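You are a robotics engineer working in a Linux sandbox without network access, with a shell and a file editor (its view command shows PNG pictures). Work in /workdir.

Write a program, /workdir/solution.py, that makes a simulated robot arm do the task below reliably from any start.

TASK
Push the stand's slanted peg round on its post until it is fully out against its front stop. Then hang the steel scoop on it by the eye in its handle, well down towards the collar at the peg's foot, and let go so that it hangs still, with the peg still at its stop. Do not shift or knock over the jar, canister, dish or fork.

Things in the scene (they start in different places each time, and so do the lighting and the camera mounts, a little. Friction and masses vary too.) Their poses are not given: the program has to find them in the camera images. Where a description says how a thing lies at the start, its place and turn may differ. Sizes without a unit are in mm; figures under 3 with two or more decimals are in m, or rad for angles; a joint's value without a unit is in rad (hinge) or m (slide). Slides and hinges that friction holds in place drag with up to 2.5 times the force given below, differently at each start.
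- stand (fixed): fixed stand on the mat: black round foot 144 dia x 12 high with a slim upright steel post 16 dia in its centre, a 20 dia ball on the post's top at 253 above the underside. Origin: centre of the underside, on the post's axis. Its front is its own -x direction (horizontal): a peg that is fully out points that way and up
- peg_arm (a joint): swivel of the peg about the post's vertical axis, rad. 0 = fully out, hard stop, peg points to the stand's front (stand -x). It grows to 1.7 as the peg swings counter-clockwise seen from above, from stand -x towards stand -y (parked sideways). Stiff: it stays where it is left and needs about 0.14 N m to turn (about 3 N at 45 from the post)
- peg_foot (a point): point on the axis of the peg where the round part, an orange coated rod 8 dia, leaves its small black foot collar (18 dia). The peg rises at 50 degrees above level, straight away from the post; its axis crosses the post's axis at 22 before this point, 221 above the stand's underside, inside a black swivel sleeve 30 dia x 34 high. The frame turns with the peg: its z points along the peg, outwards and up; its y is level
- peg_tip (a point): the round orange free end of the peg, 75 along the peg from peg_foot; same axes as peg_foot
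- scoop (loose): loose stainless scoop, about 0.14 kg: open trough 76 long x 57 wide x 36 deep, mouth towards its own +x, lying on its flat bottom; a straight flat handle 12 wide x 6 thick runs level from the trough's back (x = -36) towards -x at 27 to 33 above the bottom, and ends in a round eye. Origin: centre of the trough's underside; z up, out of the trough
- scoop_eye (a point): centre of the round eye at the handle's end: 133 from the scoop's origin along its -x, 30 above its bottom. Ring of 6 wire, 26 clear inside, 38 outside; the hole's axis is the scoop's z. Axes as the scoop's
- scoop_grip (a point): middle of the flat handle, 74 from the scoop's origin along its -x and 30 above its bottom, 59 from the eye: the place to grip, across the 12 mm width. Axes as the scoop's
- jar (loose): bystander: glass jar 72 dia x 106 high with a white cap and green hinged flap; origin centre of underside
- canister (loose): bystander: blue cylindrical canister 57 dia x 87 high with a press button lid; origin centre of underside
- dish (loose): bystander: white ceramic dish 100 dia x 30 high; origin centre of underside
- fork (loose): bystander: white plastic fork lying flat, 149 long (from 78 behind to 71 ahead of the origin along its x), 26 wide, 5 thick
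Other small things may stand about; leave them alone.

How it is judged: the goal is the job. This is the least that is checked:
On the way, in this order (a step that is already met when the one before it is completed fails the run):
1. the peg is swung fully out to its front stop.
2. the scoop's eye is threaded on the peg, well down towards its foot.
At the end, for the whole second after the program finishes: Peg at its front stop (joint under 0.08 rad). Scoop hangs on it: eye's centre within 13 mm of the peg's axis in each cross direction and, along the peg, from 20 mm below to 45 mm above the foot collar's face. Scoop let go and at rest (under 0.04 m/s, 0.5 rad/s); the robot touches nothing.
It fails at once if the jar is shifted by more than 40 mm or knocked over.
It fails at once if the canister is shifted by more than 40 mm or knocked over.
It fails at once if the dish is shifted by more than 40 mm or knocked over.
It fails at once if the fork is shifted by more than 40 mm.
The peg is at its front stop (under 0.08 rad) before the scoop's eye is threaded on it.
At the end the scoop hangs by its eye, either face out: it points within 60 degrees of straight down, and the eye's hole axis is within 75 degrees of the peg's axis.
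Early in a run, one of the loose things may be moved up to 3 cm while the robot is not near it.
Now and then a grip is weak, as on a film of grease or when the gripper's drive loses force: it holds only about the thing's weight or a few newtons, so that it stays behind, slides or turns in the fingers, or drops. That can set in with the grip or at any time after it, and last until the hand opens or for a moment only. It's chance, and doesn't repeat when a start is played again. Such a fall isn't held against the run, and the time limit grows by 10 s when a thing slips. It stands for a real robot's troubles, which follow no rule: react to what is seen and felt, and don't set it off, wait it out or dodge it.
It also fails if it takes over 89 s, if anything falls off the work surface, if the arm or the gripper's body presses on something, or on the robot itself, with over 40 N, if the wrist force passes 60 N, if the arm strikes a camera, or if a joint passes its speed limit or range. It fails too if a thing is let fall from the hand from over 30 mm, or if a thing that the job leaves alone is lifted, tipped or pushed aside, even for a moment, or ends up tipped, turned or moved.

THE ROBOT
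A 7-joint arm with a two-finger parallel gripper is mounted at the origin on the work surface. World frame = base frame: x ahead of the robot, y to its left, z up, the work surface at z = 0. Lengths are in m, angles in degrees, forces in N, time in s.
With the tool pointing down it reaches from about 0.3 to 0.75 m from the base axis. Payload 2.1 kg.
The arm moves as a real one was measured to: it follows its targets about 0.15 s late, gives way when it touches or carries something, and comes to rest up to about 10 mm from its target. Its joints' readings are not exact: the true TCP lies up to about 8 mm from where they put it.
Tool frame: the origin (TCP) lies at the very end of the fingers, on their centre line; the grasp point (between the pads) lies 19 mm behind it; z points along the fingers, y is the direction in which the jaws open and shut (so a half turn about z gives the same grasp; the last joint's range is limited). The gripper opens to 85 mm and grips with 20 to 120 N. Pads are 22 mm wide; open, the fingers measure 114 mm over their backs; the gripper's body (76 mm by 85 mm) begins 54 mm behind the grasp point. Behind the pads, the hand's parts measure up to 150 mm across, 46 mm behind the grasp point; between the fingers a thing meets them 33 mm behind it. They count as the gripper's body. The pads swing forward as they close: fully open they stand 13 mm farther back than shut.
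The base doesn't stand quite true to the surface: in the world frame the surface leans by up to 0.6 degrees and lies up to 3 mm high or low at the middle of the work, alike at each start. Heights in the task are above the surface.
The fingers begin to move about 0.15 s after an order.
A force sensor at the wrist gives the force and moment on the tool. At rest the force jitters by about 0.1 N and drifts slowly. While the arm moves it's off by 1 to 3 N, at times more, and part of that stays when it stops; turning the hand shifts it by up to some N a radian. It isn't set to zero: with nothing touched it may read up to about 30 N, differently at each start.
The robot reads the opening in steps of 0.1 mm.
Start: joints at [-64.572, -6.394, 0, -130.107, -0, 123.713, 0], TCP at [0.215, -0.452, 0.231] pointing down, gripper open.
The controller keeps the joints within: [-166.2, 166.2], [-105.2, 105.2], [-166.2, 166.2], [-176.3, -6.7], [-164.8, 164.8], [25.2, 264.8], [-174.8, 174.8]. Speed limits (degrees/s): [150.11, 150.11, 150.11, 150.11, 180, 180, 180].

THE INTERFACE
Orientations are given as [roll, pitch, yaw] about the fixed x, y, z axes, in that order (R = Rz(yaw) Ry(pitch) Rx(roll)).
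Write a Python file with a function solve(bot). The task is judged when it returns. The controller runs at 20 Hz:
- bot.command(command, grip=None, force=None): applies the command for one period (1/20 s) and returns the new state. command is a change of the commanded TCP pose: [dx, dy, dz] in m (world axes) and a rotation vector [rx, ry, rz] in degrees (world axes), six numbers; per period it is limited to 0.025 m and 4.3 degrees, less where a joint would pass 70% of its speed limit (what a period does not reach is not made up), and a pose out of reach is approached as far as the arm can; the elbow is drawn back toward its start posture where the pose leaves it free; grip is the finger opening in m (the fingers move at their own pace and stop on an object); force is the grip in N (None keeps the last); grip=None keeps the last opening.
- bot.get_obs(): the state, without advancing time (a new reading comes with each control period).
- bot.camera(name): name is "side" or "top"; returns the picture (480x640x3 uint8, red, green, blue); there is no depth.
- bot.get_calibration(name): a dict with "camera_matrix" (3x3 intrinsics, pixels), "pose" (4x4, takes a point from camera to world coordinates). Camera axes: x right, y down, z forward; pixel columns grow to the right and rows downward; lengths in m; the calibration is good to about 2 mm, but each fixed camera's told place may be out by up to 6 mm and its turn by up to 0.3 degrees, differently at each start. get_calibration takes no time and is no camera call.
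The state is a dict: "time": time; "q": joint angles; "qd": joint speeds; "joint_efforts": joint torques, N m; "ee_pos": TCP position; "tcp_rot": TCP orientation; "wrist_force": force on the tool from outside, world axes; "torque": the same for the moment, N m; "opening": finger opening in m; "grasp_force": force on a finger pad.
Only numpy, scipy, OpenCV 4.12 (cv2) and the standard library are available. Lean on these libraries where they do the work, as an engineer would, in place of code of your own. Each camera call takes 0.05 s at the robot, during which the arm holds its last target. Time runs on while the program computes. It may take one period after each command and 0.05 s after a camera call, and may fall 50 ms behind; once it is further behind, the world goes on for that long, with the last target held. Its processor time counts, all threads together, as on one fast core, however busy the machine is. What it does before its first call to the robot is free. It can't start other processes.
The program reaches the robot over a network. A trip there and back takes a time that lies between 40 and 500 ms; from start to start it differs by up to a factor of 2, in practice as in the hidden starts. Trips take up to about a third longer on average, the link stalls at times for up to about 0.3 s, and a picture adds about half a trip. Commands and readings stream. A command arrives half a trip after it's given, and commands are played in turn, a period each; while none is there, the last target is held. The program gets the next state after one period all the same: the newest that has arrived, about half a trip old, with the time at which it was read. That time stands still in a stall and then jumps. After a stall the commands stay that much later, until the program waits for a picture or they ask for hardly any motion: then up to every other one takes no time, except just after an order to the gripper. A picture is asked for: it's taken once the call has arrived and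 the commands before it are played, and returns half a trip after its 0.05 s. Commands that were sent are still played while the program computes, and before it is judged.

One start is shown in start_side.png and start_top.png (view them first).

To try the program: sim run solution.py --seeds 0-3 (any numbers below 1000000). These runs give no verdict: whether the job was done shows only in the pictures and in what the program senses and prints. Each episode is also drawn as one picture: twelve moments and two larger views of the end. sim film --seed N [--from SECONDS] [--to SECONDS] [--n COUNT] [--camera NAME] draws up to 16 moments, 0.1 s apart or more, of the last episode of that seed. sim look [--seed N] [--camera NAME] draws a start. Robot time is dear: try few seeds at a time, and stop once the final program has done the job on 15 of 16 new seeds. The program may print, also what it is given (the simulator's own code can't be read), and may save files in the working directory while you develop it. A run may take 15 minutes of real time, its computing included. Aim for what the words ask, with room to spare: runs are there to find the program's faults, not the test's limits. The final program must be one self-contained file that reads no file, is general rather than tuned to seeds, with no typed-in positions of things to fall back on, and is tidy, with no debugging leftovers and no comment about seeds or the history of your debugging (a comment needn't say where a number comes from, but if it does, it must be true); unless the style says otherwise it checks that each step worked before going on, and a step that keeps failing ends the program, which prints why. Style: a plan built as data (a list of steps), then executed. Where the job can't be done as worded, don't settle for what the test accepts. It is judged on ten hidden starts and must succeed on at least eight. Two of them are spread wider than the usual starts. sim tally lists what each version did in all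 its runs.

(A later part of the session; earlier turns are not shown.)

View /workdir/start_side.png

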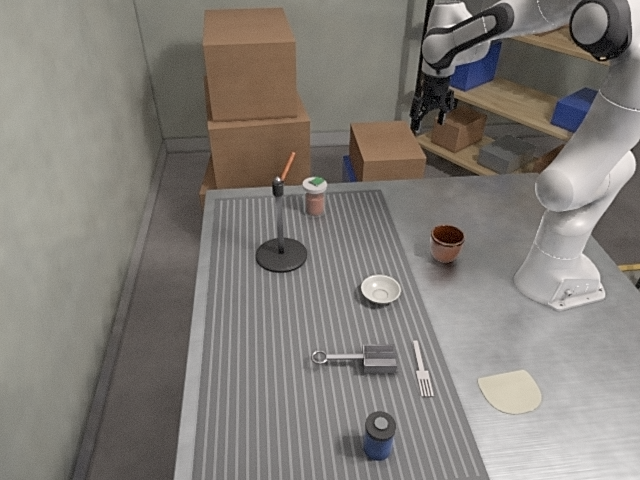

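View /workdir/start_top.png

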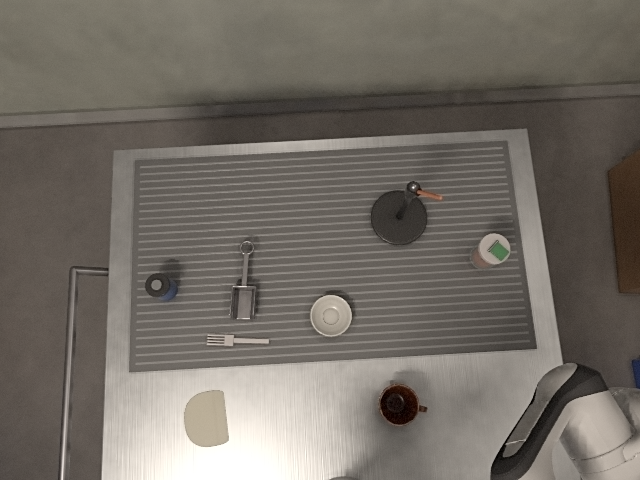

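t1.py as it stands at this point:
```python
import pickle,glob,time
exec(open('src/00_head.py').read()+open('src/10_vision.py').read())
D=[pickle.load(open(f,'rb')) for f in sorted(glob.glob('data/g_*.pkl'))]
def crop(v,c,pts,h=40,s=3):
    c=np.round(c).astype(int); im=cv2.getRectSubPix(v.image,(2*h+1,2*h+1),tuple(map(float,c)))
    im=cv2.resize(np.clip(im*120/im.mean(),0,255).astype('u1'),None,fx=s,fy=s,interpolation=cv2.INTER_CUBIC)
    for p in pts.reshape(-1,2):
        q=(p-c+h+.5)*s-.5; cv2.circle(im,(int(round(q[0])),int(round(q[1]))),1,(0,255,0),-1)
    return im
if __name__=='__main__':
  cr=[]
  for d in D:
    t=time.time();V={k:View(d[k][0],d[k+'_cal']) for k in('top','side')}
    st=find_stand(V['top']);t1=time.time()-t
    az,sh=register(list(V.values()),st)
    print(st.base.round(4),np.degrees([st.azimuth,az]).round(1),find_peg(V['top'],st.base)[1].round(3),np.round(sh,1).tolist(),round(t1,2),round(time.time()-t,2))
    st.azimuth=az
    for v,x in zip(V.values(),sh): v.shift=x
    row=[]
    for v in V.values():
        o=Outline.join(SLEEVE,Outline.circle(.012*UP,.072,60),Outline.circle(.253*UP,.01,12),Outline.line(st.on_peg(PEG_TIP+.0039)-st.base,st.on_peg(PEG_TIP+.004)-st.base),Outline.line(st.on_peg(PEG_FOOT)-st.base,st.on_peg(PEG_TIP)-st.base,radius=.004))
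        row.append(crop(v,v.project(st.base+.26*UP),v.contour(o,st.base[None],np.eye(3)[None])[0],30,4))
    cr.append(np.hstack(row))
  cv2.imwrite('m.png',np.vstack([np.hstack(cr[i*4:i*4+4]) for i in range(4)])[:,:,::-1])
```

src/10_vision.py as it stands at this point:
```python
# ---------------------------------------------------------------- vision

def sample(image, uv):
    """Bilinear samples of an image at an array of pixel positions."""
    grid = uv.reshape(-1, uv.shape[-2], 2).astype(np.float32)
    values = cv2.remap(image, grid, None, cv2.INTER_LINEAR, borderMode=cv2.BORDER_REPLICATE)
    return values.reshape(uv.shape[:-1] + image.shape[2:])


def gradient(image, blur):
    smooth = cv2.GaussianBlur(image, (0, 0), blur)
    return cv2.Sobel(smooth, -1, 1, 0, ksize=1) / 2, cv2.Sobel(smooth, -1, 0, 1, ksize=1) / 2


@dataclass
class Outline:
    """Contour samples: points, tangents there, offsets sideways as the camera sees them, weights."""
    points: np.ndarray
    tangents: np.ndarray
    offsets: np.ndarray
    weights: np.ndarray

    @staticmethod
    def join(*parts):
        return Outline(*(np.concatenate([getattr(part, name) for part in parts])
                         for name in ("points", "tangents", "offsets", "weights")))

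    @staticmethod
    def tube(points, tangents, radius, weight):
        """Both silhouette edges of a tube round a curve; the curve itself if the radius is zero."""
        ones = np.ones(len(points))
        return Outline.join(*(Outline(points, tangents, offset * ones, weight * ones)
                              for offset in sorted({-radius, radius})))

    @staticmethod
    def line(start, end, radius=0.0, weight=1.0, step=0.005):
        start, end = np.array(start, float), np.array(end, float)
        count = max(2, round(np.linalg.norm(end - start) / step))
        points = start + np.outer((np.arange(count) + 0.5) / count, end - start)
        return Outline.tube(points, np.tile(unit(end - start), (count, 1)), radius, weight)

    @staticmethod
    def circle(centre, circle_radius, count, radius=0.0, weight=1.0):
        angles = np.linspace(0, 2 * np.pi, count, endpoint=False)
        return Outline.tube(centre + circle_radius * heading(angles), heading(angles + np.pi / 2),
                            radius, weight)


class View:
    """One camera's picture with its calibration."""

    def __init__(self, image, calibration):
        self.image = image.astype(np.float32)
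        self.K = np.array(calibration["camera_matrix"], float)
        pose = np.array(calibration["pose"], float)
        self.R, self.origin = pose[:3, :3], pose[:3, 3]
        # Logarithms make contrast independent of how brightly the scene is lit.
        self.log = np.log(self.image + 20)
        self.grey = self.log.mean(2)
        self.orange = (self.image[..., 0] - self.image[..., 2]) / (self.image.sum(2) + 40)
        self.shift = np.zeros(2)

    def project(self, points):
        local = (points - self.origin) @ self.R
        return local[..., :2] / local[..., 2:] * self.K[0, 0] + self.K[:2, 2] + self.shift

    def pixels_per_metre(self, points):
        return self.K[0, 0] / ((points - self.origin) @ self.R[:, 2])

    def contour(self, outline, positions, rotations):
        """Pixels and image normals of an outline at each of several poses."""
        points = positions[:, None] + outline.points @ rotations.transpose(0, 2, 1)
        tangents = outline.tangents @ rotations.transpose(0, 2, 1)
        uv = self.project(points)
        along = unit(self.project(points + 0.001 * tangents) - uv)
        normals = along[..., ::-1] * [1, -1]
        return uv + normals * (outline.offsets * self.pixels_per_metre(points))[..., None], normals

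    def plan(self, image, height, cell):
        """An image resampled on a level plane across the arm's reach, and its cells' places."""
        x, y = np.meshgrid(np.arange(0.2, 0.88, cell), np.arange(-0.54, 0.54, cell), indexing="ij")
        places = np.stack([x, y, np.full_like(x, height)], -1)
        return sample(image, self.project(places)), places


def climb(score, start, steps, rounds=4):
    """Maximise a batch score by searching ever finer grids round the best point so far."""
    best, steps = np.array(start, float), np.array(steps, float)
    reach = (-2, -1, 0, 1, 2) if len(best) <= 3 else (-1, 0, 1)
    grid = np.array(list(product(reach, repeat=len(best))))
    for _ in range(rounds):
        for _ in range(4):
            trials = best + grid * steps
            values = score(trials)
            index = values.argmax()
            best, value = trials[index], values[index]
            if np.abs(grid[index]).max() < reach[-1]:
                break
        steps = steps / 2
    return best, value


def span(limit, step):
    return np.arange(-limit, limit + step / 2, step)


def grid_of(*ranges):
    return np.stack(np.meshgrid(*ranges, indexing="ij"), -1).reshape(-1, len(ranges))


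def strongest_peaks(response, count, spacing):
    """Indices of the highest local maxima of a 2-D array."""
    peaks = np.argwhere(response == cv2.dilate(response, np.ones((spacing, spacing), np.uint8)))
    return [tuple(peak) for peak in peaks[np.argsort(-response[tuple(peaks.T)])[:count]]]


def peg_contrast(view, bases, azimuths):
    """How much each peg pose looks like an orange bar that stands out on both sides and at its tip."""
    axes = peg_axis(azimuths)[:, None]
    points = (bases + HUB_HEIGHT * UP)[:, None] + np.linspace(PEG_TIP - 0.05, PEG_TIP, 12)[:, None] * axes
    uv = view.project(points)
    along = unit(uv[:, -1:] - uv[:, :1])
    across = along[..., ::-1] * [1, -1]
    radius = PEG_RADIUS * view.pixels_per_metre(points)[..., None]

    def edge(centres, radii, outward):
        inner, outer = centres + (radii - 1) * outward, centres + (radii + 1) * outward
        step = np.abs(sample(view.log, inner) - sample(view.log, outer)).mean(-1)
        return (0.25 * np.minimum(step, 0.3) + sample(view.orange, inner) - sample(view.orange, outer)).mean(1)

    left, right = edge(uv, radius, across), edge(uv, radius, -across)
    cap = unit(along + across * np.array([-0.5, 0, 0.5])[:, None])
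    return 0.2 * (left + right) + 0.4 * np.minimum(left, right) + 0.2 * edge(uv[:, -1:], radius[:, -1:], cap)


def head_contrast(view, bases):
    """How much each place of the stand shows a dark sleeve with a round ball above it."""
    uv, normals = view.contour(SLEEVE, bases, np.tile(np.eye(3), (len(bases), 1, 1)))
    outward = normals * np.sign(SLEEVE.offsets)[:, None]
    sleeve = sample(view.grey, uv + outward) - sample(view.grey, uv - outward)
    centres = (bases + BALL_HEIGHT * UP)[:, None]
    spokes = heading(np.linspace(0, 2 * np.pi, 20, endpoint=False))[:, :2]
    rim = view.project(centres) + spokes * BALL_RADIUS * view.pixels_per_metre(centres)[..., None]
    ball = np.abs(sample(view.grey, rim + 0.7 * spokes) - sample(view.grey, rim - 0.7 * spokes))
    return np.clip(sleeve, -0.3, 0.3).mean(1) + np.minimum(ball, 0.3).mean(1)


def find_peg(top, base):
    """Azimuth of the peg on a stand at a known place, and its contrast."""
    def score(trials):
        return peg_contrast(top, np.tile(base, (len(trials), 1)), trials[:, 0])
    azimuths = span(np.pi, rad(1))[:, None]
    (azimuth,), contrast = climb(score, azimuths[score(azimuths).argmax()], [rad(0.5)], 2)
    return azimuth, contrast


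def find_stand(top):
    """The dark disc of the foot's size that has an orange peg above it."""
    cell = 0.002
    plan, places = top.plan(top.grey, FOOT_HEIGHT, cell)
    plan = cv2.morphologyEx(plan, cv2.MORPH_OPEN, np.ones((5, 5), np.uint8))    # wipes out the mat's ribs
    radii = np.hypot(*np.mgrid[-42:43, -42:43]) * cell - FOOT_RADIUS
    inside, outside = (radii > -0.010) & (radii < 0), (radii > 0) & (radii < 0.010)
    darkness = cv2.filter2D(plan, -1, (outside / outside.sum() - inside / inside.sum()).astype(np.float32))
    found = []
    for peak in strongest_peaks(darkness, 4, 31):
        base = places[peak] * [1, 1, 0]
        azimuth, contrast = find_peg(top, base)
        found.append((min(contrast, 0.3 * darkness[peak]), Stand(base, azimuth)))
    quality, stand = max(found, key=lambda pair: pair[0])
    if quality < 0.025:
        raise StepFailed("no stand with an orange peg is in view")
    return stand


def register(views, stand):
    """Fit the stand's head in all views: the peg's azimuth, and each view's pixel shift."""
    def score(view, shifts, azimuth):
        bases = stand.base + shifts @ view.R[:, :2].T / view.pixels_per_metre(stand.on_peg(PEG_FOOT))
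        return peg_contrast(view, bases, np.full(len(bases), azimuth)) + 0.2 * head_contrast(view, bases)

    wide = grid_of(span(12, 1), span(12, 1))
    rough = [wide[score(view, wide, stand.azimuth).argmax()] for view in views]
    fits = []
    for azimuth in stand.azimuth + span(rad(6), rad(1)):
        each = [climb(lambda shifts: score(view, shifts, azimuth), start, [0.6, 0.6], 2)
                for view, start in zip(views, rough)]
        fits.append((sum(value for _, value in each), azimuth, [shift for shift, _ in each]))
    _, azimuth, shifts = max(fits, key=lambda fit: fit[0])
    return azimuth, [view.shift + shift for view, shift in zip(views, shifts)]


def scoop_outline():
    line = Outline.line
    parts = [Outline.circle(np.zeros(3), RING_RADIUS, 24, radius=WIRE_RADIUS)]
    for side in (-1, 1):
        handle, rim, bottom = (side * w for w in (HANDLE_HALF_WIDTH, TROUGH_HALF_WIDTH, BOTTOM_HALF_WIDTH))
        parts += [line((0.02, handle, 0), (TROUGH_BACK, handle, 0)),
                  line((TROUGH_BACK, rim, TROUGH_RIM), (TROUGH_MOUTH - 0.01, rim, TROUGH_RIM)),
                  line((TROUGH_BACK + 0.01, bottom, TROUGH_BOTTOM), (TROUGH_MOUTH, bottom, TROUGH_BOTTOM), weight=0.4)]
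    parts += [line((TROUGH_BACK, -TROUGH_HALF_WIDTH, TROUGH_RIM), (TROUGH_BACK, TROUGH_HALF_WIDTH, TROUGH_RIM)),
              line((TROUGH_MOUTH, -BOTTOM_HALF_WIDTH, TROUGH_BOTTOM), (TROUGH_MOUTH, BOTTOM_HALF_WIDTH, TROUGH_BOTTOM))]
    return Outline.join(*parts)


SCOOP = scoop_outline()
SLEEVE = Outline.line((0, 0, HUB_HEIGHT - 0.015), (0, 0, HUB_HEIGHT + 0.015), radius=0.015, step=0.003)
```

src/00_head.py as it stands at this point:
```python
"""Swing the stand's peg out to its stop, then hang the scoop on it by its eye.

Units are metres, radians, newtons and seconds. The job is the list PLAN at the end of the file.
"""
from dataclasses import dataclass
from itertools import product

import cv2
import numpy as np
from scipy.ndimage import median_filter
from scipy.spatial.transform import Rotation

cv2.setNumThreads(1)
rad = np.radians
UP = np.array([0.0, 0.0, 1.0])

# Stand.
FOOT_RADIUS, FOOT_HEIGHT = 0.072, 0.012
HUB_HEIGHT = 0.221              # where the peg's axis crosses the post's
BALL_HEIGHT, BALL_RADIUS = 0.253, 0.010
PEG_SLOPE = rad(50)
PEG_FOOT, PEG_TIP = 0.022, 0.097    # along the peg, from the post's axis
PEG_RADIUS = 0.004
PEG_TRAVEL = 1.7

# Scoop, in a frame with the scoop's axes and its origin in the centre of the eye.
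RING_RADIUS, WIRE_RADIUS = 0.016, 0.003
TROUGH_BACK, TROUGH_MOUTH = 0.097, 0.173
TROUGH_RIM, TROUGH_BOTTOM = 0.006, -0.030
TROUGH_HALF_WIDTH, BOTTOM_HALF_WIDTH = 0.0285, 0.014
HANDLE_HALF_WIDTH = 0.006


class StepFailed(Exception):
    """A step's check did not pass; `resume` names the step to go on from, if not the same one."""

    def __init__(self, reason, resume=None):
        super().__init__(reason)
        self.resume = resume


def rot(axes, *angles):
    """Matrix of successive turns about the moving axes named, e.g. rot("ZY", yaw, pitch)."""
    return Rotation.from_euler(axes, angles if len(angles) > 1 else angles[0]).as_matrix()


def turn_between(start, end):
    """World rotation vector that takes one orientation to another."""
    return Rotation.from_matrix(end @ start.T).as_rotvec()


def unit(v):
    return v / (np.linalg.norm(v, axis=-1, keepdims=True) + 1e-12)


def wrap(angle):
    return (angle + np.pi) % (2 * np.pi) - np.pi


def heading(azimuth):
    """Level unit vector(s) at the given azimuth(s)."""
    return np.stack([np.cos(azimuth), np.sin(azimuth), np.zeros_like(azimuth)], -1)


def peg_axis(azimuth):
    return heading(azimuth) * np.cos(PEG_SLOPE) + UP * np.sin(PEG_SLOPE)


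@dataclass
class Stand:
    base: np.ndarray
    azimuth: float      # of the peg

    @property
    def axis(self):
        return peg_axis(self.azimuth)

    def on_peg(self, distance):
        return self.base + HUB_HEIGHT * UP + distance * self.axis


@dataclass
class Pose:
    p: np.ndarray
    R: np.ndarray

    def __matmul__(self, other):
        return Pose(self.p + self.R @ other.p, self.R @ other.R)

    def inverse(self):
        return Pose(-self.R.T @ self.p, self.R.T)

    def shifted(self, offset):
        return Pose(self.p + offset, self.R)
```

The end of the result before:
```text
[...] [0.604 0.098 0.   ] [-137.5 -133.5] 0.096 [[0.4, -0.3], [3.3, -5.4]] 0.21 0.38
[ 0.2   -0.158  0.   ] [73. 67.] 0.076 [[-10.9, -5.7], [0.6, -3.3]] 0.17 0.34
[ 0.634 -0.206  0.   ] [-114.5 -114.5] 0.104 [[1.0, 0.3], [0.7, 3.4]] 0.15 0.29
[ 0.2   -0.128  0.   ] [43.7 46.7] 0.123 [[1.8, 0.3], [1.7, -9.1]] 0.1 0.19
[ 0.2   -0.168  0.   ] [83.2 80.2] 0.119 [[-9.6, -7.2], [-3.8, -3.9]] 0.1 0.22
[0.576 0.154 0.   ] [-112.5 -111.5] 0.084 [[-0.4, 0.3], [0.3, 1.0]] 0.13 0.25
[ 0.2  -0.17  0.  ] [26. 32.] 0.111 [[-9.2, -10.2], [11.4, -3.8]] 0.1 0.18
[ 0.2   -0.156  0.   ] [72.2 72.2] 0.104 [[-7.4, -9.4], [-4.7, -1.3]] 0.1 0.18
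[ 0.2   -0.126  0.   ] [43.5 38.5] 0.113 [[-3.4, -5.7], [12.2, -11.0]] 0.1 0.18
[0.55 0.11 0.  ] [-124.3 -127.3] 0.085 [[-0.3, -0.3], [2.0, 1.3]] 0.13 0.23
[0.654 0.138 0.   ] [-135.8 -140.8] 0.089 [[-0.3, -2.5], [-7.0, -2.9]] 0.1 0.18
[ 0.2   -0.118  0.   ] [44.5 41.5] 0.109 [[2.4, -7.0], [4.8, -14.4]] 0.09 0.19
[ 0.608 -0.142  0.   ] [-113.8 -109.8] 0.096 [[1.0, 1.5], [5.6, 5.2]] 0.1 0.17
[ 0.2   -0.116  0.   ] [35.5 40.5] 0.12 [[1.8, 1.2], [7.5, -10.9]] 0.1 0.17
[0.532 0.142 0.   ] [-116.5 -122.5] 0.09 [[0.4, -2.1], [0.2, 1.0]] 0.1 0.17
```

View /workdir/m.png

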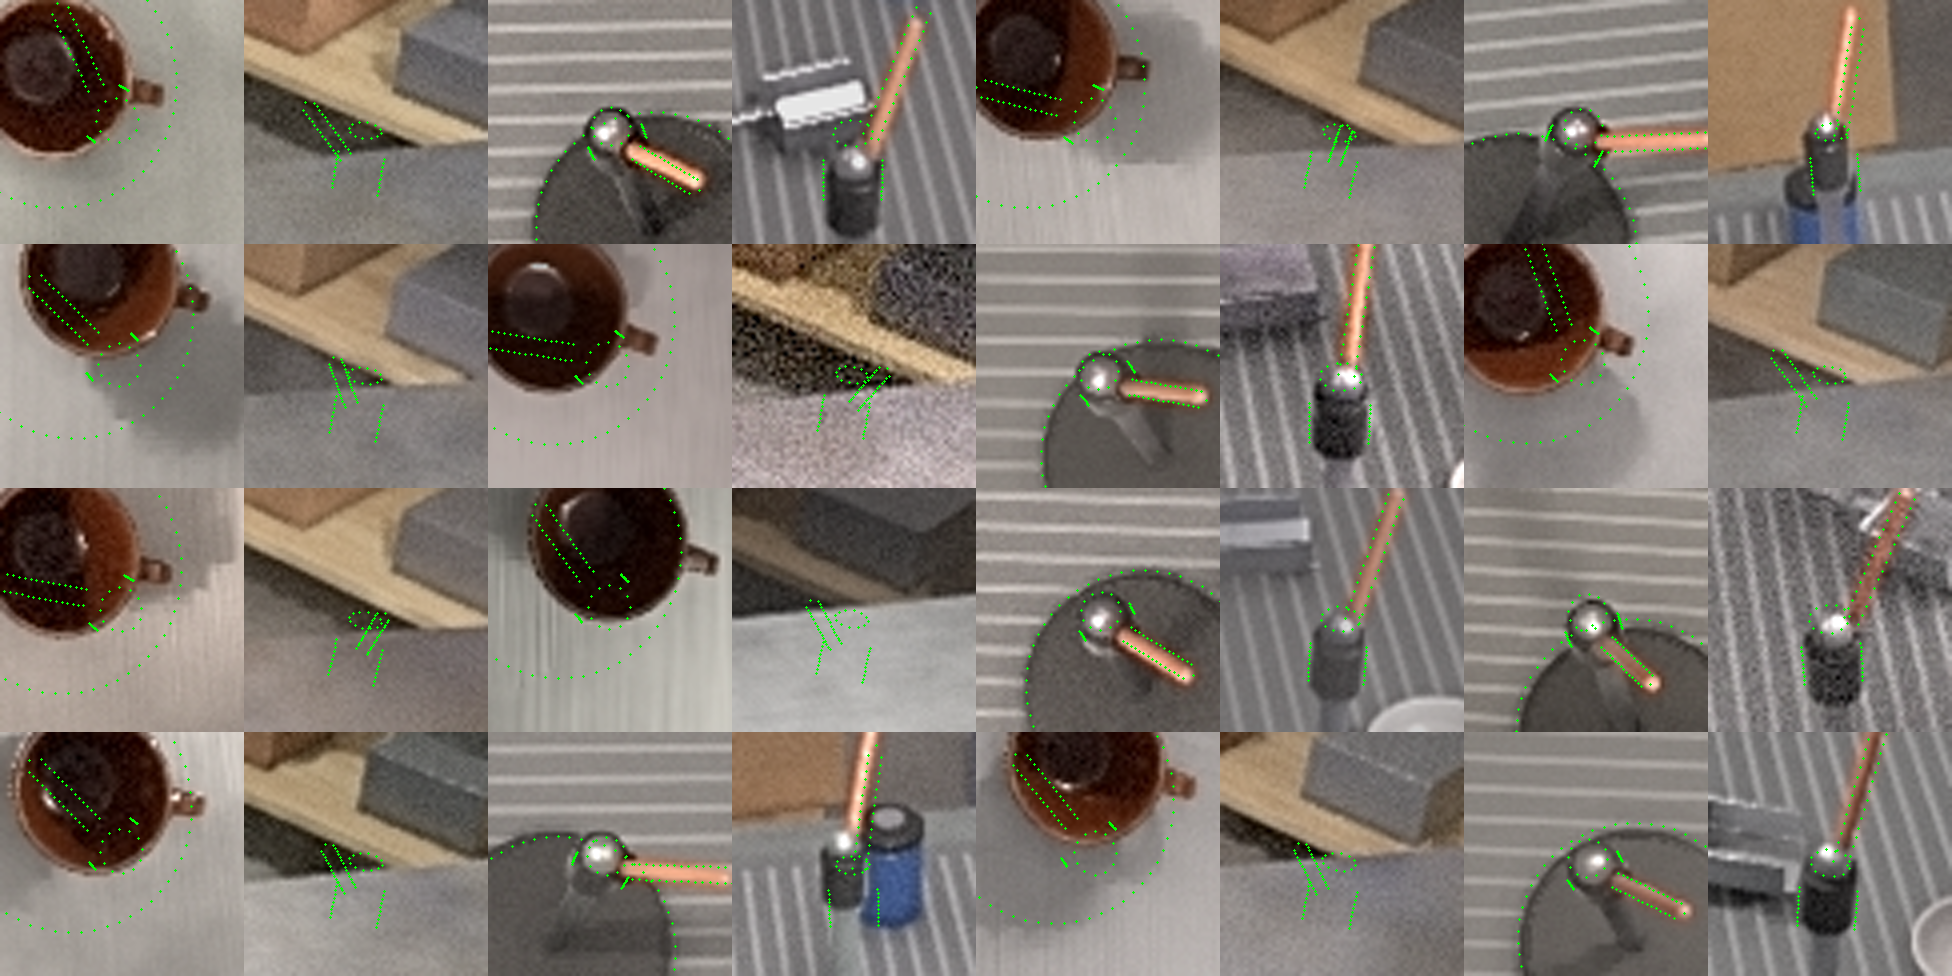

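```bash
cd /workdir; cat > t2.py <<'E'
from t1 import *
rows=[]
for i,c in((1,(.604,.098)),(3,(.634,-.206)),(11,(.654,.138)),(13,(.608,-.142))):
    d=D[i];row=[]
    for k in('top','side'):
        v=View(d[k][0],d[k+'_cal']);p=v.project(np.array([*c,.26])).round().astype(int)
        sl=np.s_[p[1]-30:p[1]+25,p[0]-20:p[0]+35]
        im=v.image[sl];row.append(np.clip(im*110/im.mean(),0,255))
        ch=(im[...,0]-im[...,2]);row.append(np.dstack([np.clip(ch/ch.max()*220+30,0,255)]*3))
    rows.append(np.hstack(row))
cv2.imwrite('z.png',cv2.resize(np.vstack(rows).astype('u1'),None,fx=7,fy=7,interpolation=cv2.INTER_NEAREST)[:,:,::-1])
E
python t2.py
```

View /workdir/z.png

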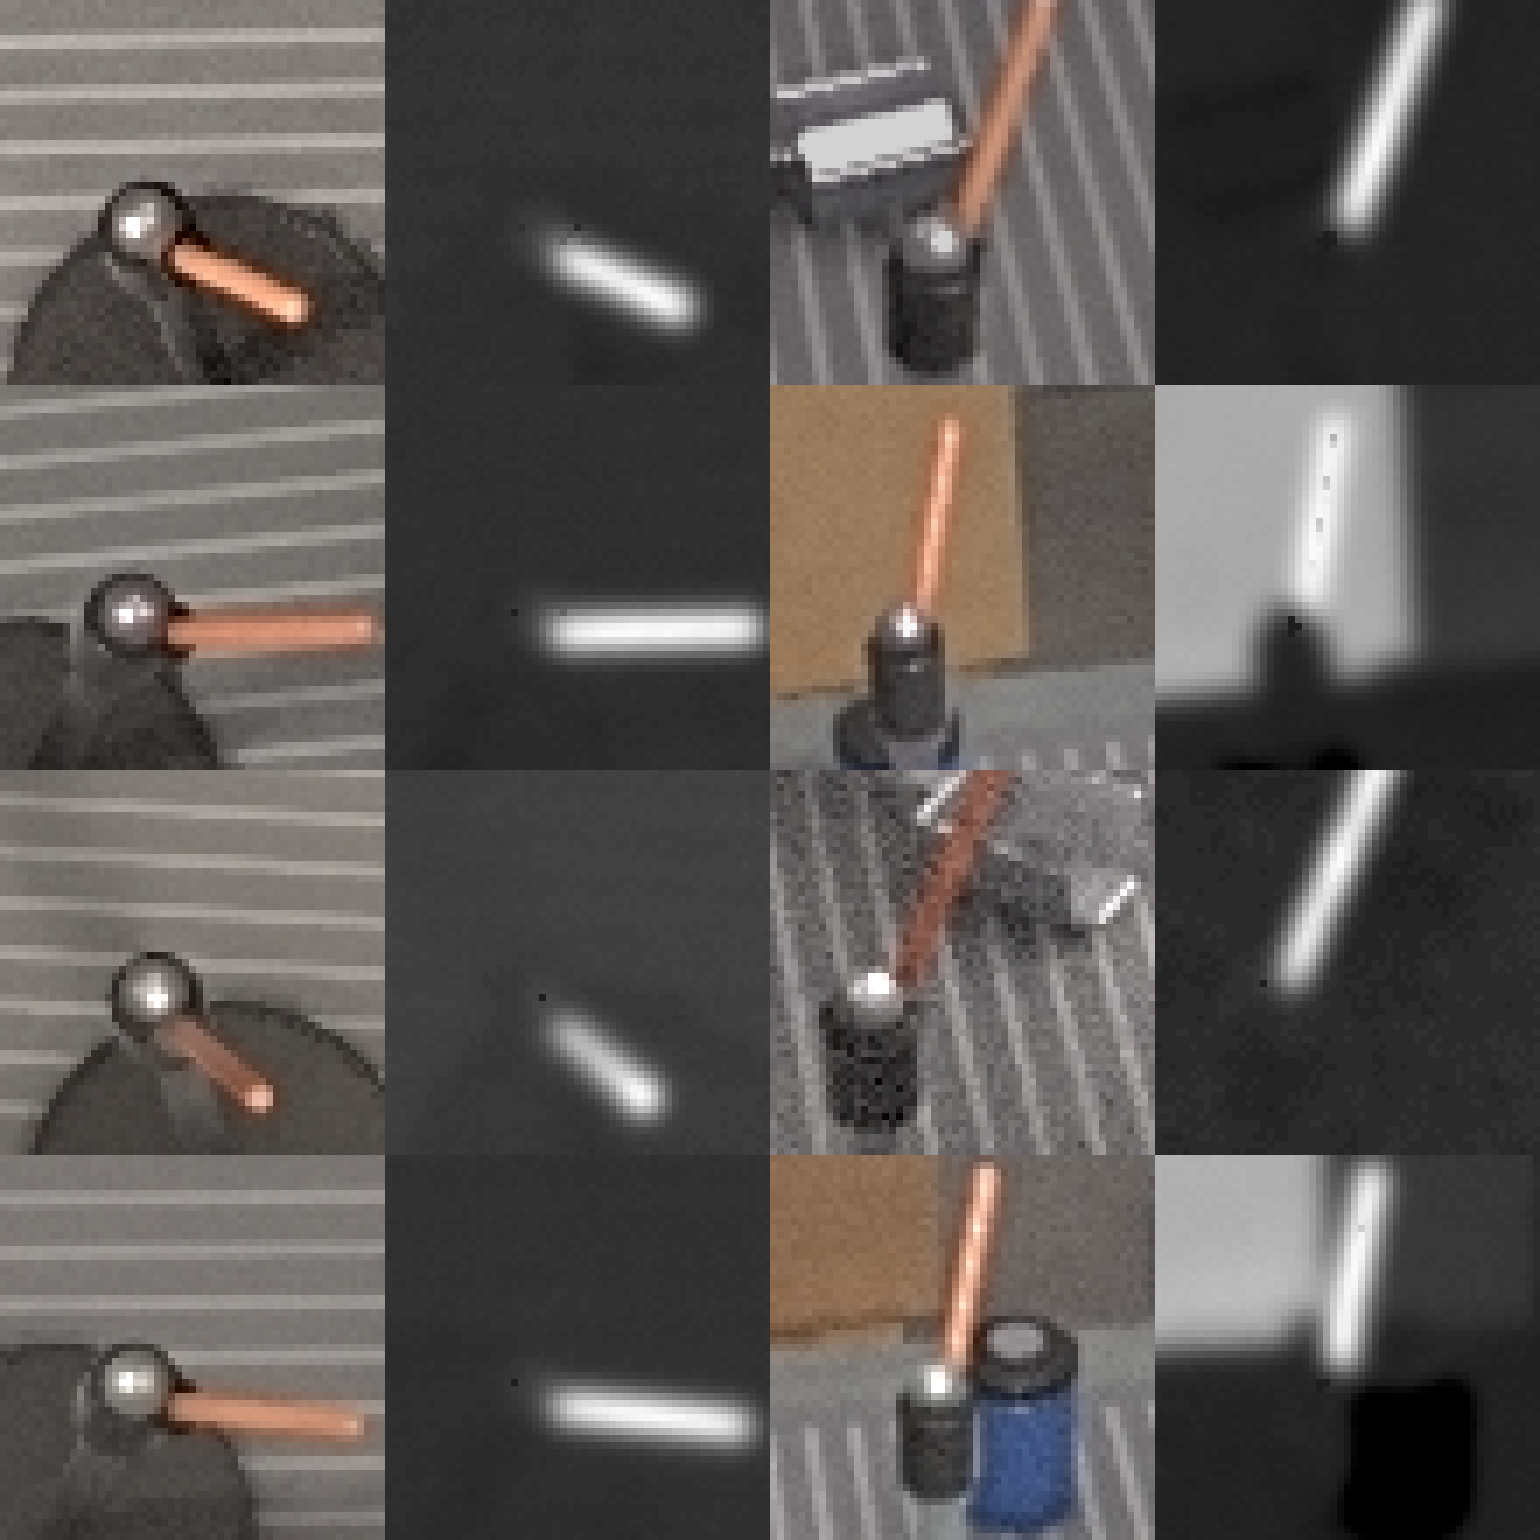

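```bash
cd /workdir; python - <<'E'
s=open('src/10_vision.py').read()
a=s.index('def peg_contrast'); b=s.index('def scoop_outline')
new='''def peg_match(view, bases, azimuths):
    """Correlation of the picture's orange with a blurred, round-ended bar, for several peg poses."""
    hubs, axes = bases + HUB_HEIGHT * UP, peg_axis(azimuths)
    root = view.project(hubs + (PEG_FOOT + 0.018) * axes)
    end = view.project(hubs + (PEG_TIP - PEG_RADIUS) * axes)
    radius = PEG_RADIUS * view.pixels_per_metre(hubs[0] + PEG_TIP * axes[0])
    along = unit(end - root)
    # Samples are laid out as (share of the bar's length, pixels past its end, pixels across it).
    stations = [(share, 0) for share in np.linspace(0, 1, 8)] + [(1, past) for past in range(1, 8)]
    share, past, across = np.array([(*station, side) for station in stations for side in range(-6, 7)]).T[..., None]
    uv = (root[:, None] + share * (end - root)[:, None] + past * along[:, None]
          + across * (along[:, ::-1] * [1, -1])[:, None])
    template = ndtr((radius - np.hypot(past, across)[:, 0]) / CHROMA_BLUR)
    values = sample(view.orange, uv)
    values -= values.mean(1, keepdims=True)
    return values @ unit(template - template.mean()) / np.sqrt((values ** 2).sum(1) + len(template) * 0.5)


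def find_peg(top, base):
    """Azimuth of the peg on a stand at a known place, and how well it matches."""
    def score(trials):
        return peg_match(top, np.tile(base, (len(trials), 1)), trials[:, 0])
    azimuths = span(np.pi, rad(2))[:, None]
    (azimuth,), match = climb(score, azimuths[score(azimuths).argmax()], [rad(0.5)], 2)
    return azimuth, match


def find_stand(top):
    """The dark disc of the foot's size that has an orange peg above it."""
    cell = 0.002
    plan, places = top.plan(top.grey, FOOT_HEIGHT, cell)
    plan = cv2.morphologyEx(plan, cv2.MORPH_OPEN, np.ones((5, 5), np.uint8))    # wipes out the mat's ribs
    radii = np.hypot(*np.mgrid[-42:43, -42:43]) * cell - FOOT_RADIUS
    inside, outside = (radii > -0.010) & (radii < 0), (radii > 0) & (radii < 0.010)
    darkness = cv2.filter2D(plan, -1, (outside / outside.sum() - inside / inside.sum()).astype(np.float32),
                            borderType=cv2.BORDER_REPLICATE)
    found = []
    for peak in strongest_peaks(darkness, 4, 31):
        base = places[peak] * [1, 1, 0]
        azimuth, match = find_peg(top, base)
        found.append((match if darkness[peak] > 0.08 else 0.0, Stand(base, azimuth)))
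    match, stand = max(found, key=lambda pair: pair[0])
    if match < 0.6:
        raise StepFailed("no stand with an orange peg is in view")
    return stand


def register(views, stand):
    """Fit the peg in all views: its azimuth, the pixel shift each view needs, and the worst match."""
    def score(view, shifts, azimuth):
        bases = stand.base + shifts @ view.R[:, :2].T / view.pixels_per_metre(stand.on_peg(PEG_TIP))
        doubt = ((shifts / view.slack) ** 2).sum(1)
        return peg_match(view, bases, np.full(len(bases), azimuth)) - 0.004 * doubt

    wide = grid_of(span(12, 1.5), span(12, 1.5))
    shifts = [wide[score(view, wide, stand.azimuth).argmax()] for view in views]
    fits = []
    for azimuth in stand.azimuth + span(rad(4), rad(1)):
        each = [climb(lambda trials: score(view, trials, azimuth), start, [0.5, 0.5], 3)
                for view, start in zip(views, shifts)]
        fits.append((azimuth, *zip(*each)))
    azimuth, shifts, matches = max(fits, key=lambda fit: sum(fit[2]))
    return azimuth, [view.shift + shift for view, shift in zip(views, shifts)], min(matches)


'''
s=s[:a]+new+s[b:]
s=s[:s.index('SLEEVE = ')]
s=s.replace("        self.orange = (self.image[..., 0] - self.image[..., 2]) / (self.image.sum(2) + 40)\n","        self.orange = self.image @ np.float32([1, -2, 1])     # high on the peg, low on grey and brown\n")
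s=s.replace("def __init__(self, image, calibration):","def __init__(self, image, calibration, slack):").replace("        self.shift = np.zeros(2)\n","        self.shift = np.zeros(2)\n        self.slack = slack      # pixels by which the stand may be expected to be out\n")
open('src/10_vision.py','w').write(s)
s=open('src/00_head.py').read().replace("BALL_HEIGHT, BALL_RADIUS = 0.253, 0.010\n","").replace("from scipy.spatial.transform import Rotation\n","from scipy.spatial.transform import Rotation\nfrom scipy.special import ndtr\n").replace("\n\nclass StepFailed","\nCHROMA_BLUR = 1.3               # pixels\n\n\nclass StepFailed");open('src/00_head.py','w').write(s)
s=open('t1.py').read()
s=s.replace("az,sh=","az,sh,m=").replace("np.round(sh,1)","m.round(2),np.round(sh,1)").replace("d[k+'_cal'])","d[k+'_cal'],1 if k=='top' else 5)").replace("SLEEVE,","Outline.line((0,0,.204),(0,0,.238),radius=.015),").replace("Outline.circle(.253*UP,.01,12),","").replace(",30,4)",",40,3)")
open('t1.py','w').write(s)
E
python t1.py
```

View /workdir/m.png

```text
[ 0.638 -0.122  0.   ] [-78.5 -77.5] 0.968 0.95 [[0.5, 0.1], [-1.4, -2.9]] 0.18 0.28
[0.604 0.098 0.   ] [-129.2 -129.2] 0.96 0.96 [[-0.4, -0.2], [3.2, -0.9]] 0.17 0.27
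[0.664 0.178 0.   ] [-138.5 -138.5] 0.91 0.95 [[-1.4, -1.0], [-0.5, 0.9]] 0.15 0.26
[ 0.634 -0.206  0.   ] [-114.5 -115.5] 0.967 0.96 [[-0.4, -0.4], [-1.4, -0.6]] 0.14 0.24
[ 0.516 -0.106  0.   ] [-91.7 -95.7] 0.949 0.74 [[-0.8, -1.5], [2.2, -7.5]] 0.14 0.24
[0.644 0.148 0.   ] [-128.7 -130.7] 0.952 0.96 [[0.1, -0.9], [-2.9, -0.2]] 0.14 0.2
[0.576 0.154 0.   ] [-111.2 -109.2] 0.964 0.96 [[-0.8, 0.6], [1.1, -0.9]] 0.13 0.22
[ 0.5   -0.092  0.   ] [-142. -143.] 0.969 0.94 [[0.0, -0.6], [-1.6, -1.0]] 0.13 0.24
[ 0.514 -0.022  0.   ] [-88.2 -87.2] 0.96 0.79 [[-0.6, 0.5], [2.2, 4.0]] 0.14 0.25
[0.482 0.146 0.   ] [-121.5 -121.5] 0.91 0.89 [[1.1, 0.8], [1.6, -4.4]] 0.13 0.23
[0.55 0.11 0.  ] [-129.5 -127.5] 0.961 0.97 [[-0.6, 0.6], [2.2, 0.5]] 0.13 0.24
[0.654 0.138 0.   ] [-136.2 -137.2] 0.953 0.95 [[0.0, -0.6], [-6.0, -3.1]] 0.13 0.23
[ 0.556 -0.202  0.   ] [-136.5 -139.5] 0.862 0.69 [[2.1, -0.2], [-2.2, -4.0]] 0.13 0.23
[ 0.608 -0.142  0.   ] [-114.2 -114.2] 0.965 0.94 [[-0.4, 0.0], [3.0, -3.0]] 0.13 0.21
[ 0.536 -0.11   0.   ] [-89.5 -91.5] 0.936 0.93 [[1.1, -1.0], [-3.1, -2.5]] 0.12 0.22
[0.532 0.142 0.   ] [-116.7 -120.7] 0.945 0.96 [[1.4, -1.1], [0.6, -2.4]] 0.13 0.23
```

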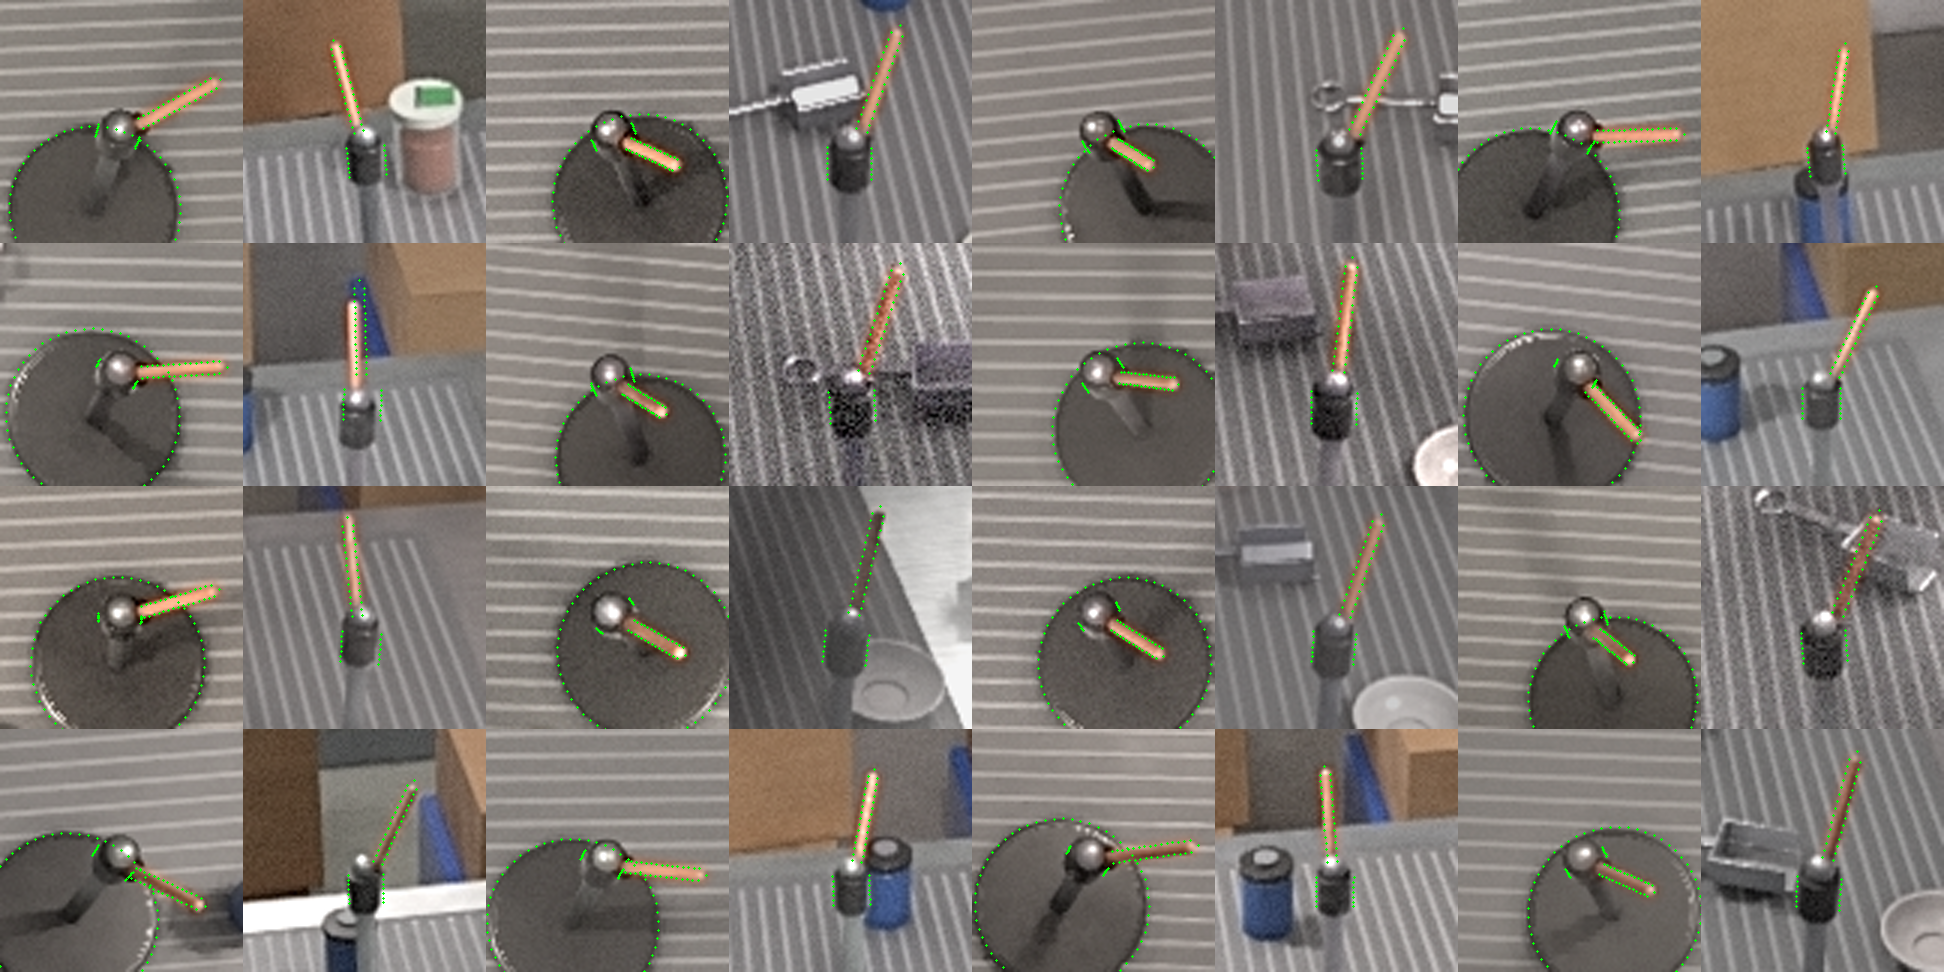

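```bash
cd /workdir; python - <<'E'
s=open('src/10_vision.py').read()
s=s.replace("        self.orange = self.image @ np.float32([1, -2, 1])     # high on the peg, low on grey and brown\n","""        red, green, blue = cv2.split(self.image)
        self.orange = np.maximum(red - green - np.maximum(green - blue, 0), -4)   # low on grey, brown and blue
""")
s=s.replace("""        self.log = np.log(self.image + 20)
        self.grey = self.log.mean(2)
""","""        self.grey = np.log(self.image @ np.float32([0.299, 0.587, 0.114]) + 20)
""")
s+='''

class Edges:
    """The edges of a view that a picture of its background doesn't account for."""

    def __init__(self, view, background):
        self.view = view
        self.gradients = np.dstack([*gradient(view.grey, 0.7), *gradient(view.grey - background, 0.7)])

    def strength(self, uv, normals):
        g = sample(self.gradients, uv)
        across = np.minimum(np.abs((g[..., :2] * normals).sum(-1)), np.abs((g[..., 2:] * normals).sum(-1)))
        along = np.abs(g[..., 2] * normals[..., 1] - g[..., 3] * normals[..., 0])
        return np.tanh(across / EDGE_SCALE) - 0.5 * np.tanh(along / EDGE_SCALE)

    def match(self, positions, rotations, outline=SCOOP):
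        strength = self.strength(*self.view.contour(outline, positions, rotations))
        return strength @ outline.weights / outline.weights.sum()


def bare_mat(view):
    """The picture with small things painted out by a median along the mat's ribs (world y)."""
    plan, places = view.plan(view.grey, 0.0, 0.002)
    padded = np.pad(plan, ((0, 0), (42, 42)), "reflect")
    shifted = np.stack([padded[:, k:k + plan.shape[1]] for k in range(0, 85, 6)])
    corners = np.array(list(product((0, plan.shape[0] - 1), (0, plan.shape[1] - 1))))
    to_image = cv2.getPerspectiveTransform(np.float32(corners[:, ::-1]),
                                           np.float32(view.project(places[tuple(corners.T)])))
    return cv2.warpPerspective(np.partition(shifted, 7, 0)[7], to_image, view.grey.shape[::-1],
                               view.grey.copy(), borderMode=cv2.BORDER_TRANSPARENT)


def scoop_sightings(top, background, count):
    """Rough (eye position, yaw) guesses from sliding the scoop's plan outline over the top view."""
    plan, places = top.plan(top.grey - background, -TROUGH_BOTTOM, 0.002)
    along_y, along_x = gradient(plan, 0.7)
    edge = along_x + 1j * along_y
    # Doubling the angle makes an edge's orientation independent of which side is the brighter.
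    field = (edge / (np.abs(edge) + 1e-9)) ** 2 * np.tanh(np.abs(edge) / EDGE_SCALE)
    field = cv2.GaussianBlur(np.dstack([field.real, field.imag]).astype(np.float32), (0, 0), 1.2)[::2, ::2]
    places, cell, half, middle = places[::2, ::2], 0.004, 27, np.array([0.077, 0, 0])
    yaws = np.arange(0, 2 * np.pi, rad(6))
    responses = []
    for yaw in yaws:
        R = rot("Z", yaw)
        tangents = SCOOP.tangents @ R.T
        points = (SCOOP.points - middle) @ R.T + SCOOP.offsets[:, None] * np.cross(tangents, UP)
        kernel = np.zeros((2 * half + 1,) * 2, np.complex64)
        cells = np.round(points[:, :2] / cell).astype(int) + half
        np.add.at(kernel, tuple(cells.T), -SCOOP.weights * (tangents[:, 0] + 1j * tangents[:, 1]) ** 2)
        responses.append(sum(cv2.filter2D(field[..., k], -1, part, borderType=cv2.BORDER_CONSTANT)
                             for k, part in enumerate((kernel.real, kernel.imag))))
    responses = np.array(responses)
    sightings = []
    for peak in strongest_peaks(responses.max(0), count, 7):
        yaw = yaws[responses[:, peak[0], peak[1]].argmax()]
        sightings.append((places[peak] - middle[0] * heading(yaw), yaw))
    return sightings


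def find_scoop(top, side):
    """Pose of the scoop lying on the surface, and how well it matches in each view."""
    backgrounds = [bare_mat(view) for view in (top, side)]
    edges = [Edges(view, background) for view, background in zip((top, side), backgrounds)]
    found = []
    for eye, yaw in scoop_sightings(top, backgrounds[0], 4):
        for roll, height in RESTING:
            def poses(trials):
                return (np.column_stack([trials[:, :2], np.full(len(trials), height)]) - 0.07 * heading(trials[:, 2]),
                        Rotation.from_euler("Z", trials[:, 2:]).as_matrix() @ rot("X", roll))
            middle = eye + 0.07 * heading(yaw)
            middle = top.origin + (middle - top.origin) * (height - top.origin[2]) / (eye[2] - top.origin[2])
            best, match = climb(lambda trials: edges[0].match(*poses(trials)), [*middle[:2], yaw],
                                [0.0015, 0.0015, rad(1.5)], 2)
            (p,), (R,) = poses(best[None])
            nearby = p + grid_of(span(0.004, 0.002), span(0.004, 0.002)) @ side.R[:, :2].T
            side_match = edges[1].match(nearby, np.tile(R, (len(nearby), 1, 1))).max()
            found.append((Pose(p, R), match, side_match))
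    return found
'''
open('src/10_vision.py','w').write(s)
s=open('src/00_head.py').read().replace("CHROMA_BLUR","RESTING = [(0.0, -TROUGH_BOTTOM), (np.pi, TROUGH_RIM),      # ways it can lie: roll, height of the eye\n           (np.pi / 2, TROUGH_HALF_WIDTH), (-np.pi / 2, TROUGH_HALF_WIDTH)]\n\nEDGE_SCALE = 0.07               # log-brightness step per pixel that counts as a clear edge\nCHROMA_BLUR").replace("from scipy.ndimage import median_filter\n","");open('src/00_head.py','w').write(s)
E
cat > t3.py <<'E'
from t1 import *
cr=[]
for d in D:
    V={k:View(d[k][0],d[k+'_cal'],1 if k=='top' else 5) for k in('top','side')}
    st=find_stand(V['top']);az,sh,m=register(list(V.values()),st)
    V['side'].shift=sh[1];V['top'].shift=sh[0]
    t=time.time();F=find_scoop(*V.values());t=time.time()-t
    P,a,b=max(F,key=lambda f:f[1]+.5*f[2])
    print(m.round(2),P.p.round(3),np.degrees(np.arctan2(P.R[1,0],P.R[0,0])).round(),' '.join('%.2f/%.2f'%f[1:] for f in F[:4]),'|',max(f[1] for f in F[4:]).round(2),round(t,2))
    cr.append(np.hstack([crop(v,v.project(P.p+P.R[:,0]*.075),v.contour(SCOOP,P.p[None],P.R[None])[0],48,5) for v in V.values()]))
cr=[cv2.resize(c,None,fx=.5,fy=.5,interpolation=cv2.INTER_AREA) for c in cr]
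cv2.imwrite('m.png',np.vstack([np.hstack(cr[i*4:i*4+4]) for i in range(4)])[:,:,::-1])
E
python t3.py
```

View /workdir/m.png

```text
0.95 [0.719 0.08  0.03 ] 172.0 0.64/0.39 0.60/0.20 0.38/0.34 0.38/0.24 | 0.38 3.62
0.93 [ 0.709 -0.193  0.03 ] -166.0 0.71/0.54 0.69/0.38 0.45/0.45 0.47/0.50 | 0.35 3.64
0.95 [ 0.652 -0.092  0.03 ] 170.0 0.60/0.42 0.57/0.31 0.39/0.36 0.38/0.42 | 0.38 3.04
0.96 [0.695 0.025 0.03 ] 142.0 0.68/0.42 0.60/0.26 0.46/0.26 0.41/0.28 | 0.37 3.21
0.86 [ 0.659 -0.01   0.03 ] 158.0 0.66/0.42 0.64/0.28 0.46/0.34 0.46/0.34 | 0.47 3.48
0.96 [ 0.659 -0.092  0.03 ] 168.0 0.63/0.40 0.61/0.24 0.47/0.28 0.48/0.34 | 0.37 3.53
0.96 [ 0.702 -0.18   0.03 ] -178.0 0.64/0.51 0.57/0.25 0.38/0.34 0.39/0.32 | 0.38 3.0
0.94 [0.723 0.126 0.03 ] 178.0 0.69/0.43 0.63/0.23 0.47/0.26 0.45/0.40 | 0.46 2.89
0.89 [0.703 0.228 0.03 ] -153.0 0.68/0.58 0.67/0.24 0.49/0.30 0.38/0.25 | 0.4 2.95
0.89 [ 0.666 -0.287  0.03 ] 156.0 0.65/0.48 0.60/0.22 0.39/0.33 0.44/0.34 | 0.36 3.48
0.97 [ 0.662 -0.246  0.03 ] 179.0 0.66/0.37 0.61/0.32 0.45/0.18 0.50/0.26 | 0.43 3.72
0.95 [ 0.665 -0.259  0.03 ] 140.0 0.67/0.45 0.60/0.22 0.54/0.23 0.44/0.24 | 0.33 3.24
0.9 [0.605 0.189 0.03 ] 148.0 0.70/0.68 0.68/0.27 0.51/0.50 0.48/0.54 | 0.44 2.96
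0.94 [0.689 0.018 0.03 ] 160.0 0.70/0.54 0.67/0.22 0.52/0.36 0.43/0.39 | 0.35 3.42
0.94 [0.64  0.281 0.03 ] -154.0 0.67/0.47 0.64/0.24 0.39/0.43 0.45/0.37 | 0.45 3.17
0.96 [ 0.656 -0.162  0.03 ] 158.0 0.73/0.61 0.72/0.25 0.49/0.30 0.40/0.34 | 0.47 3.99
```

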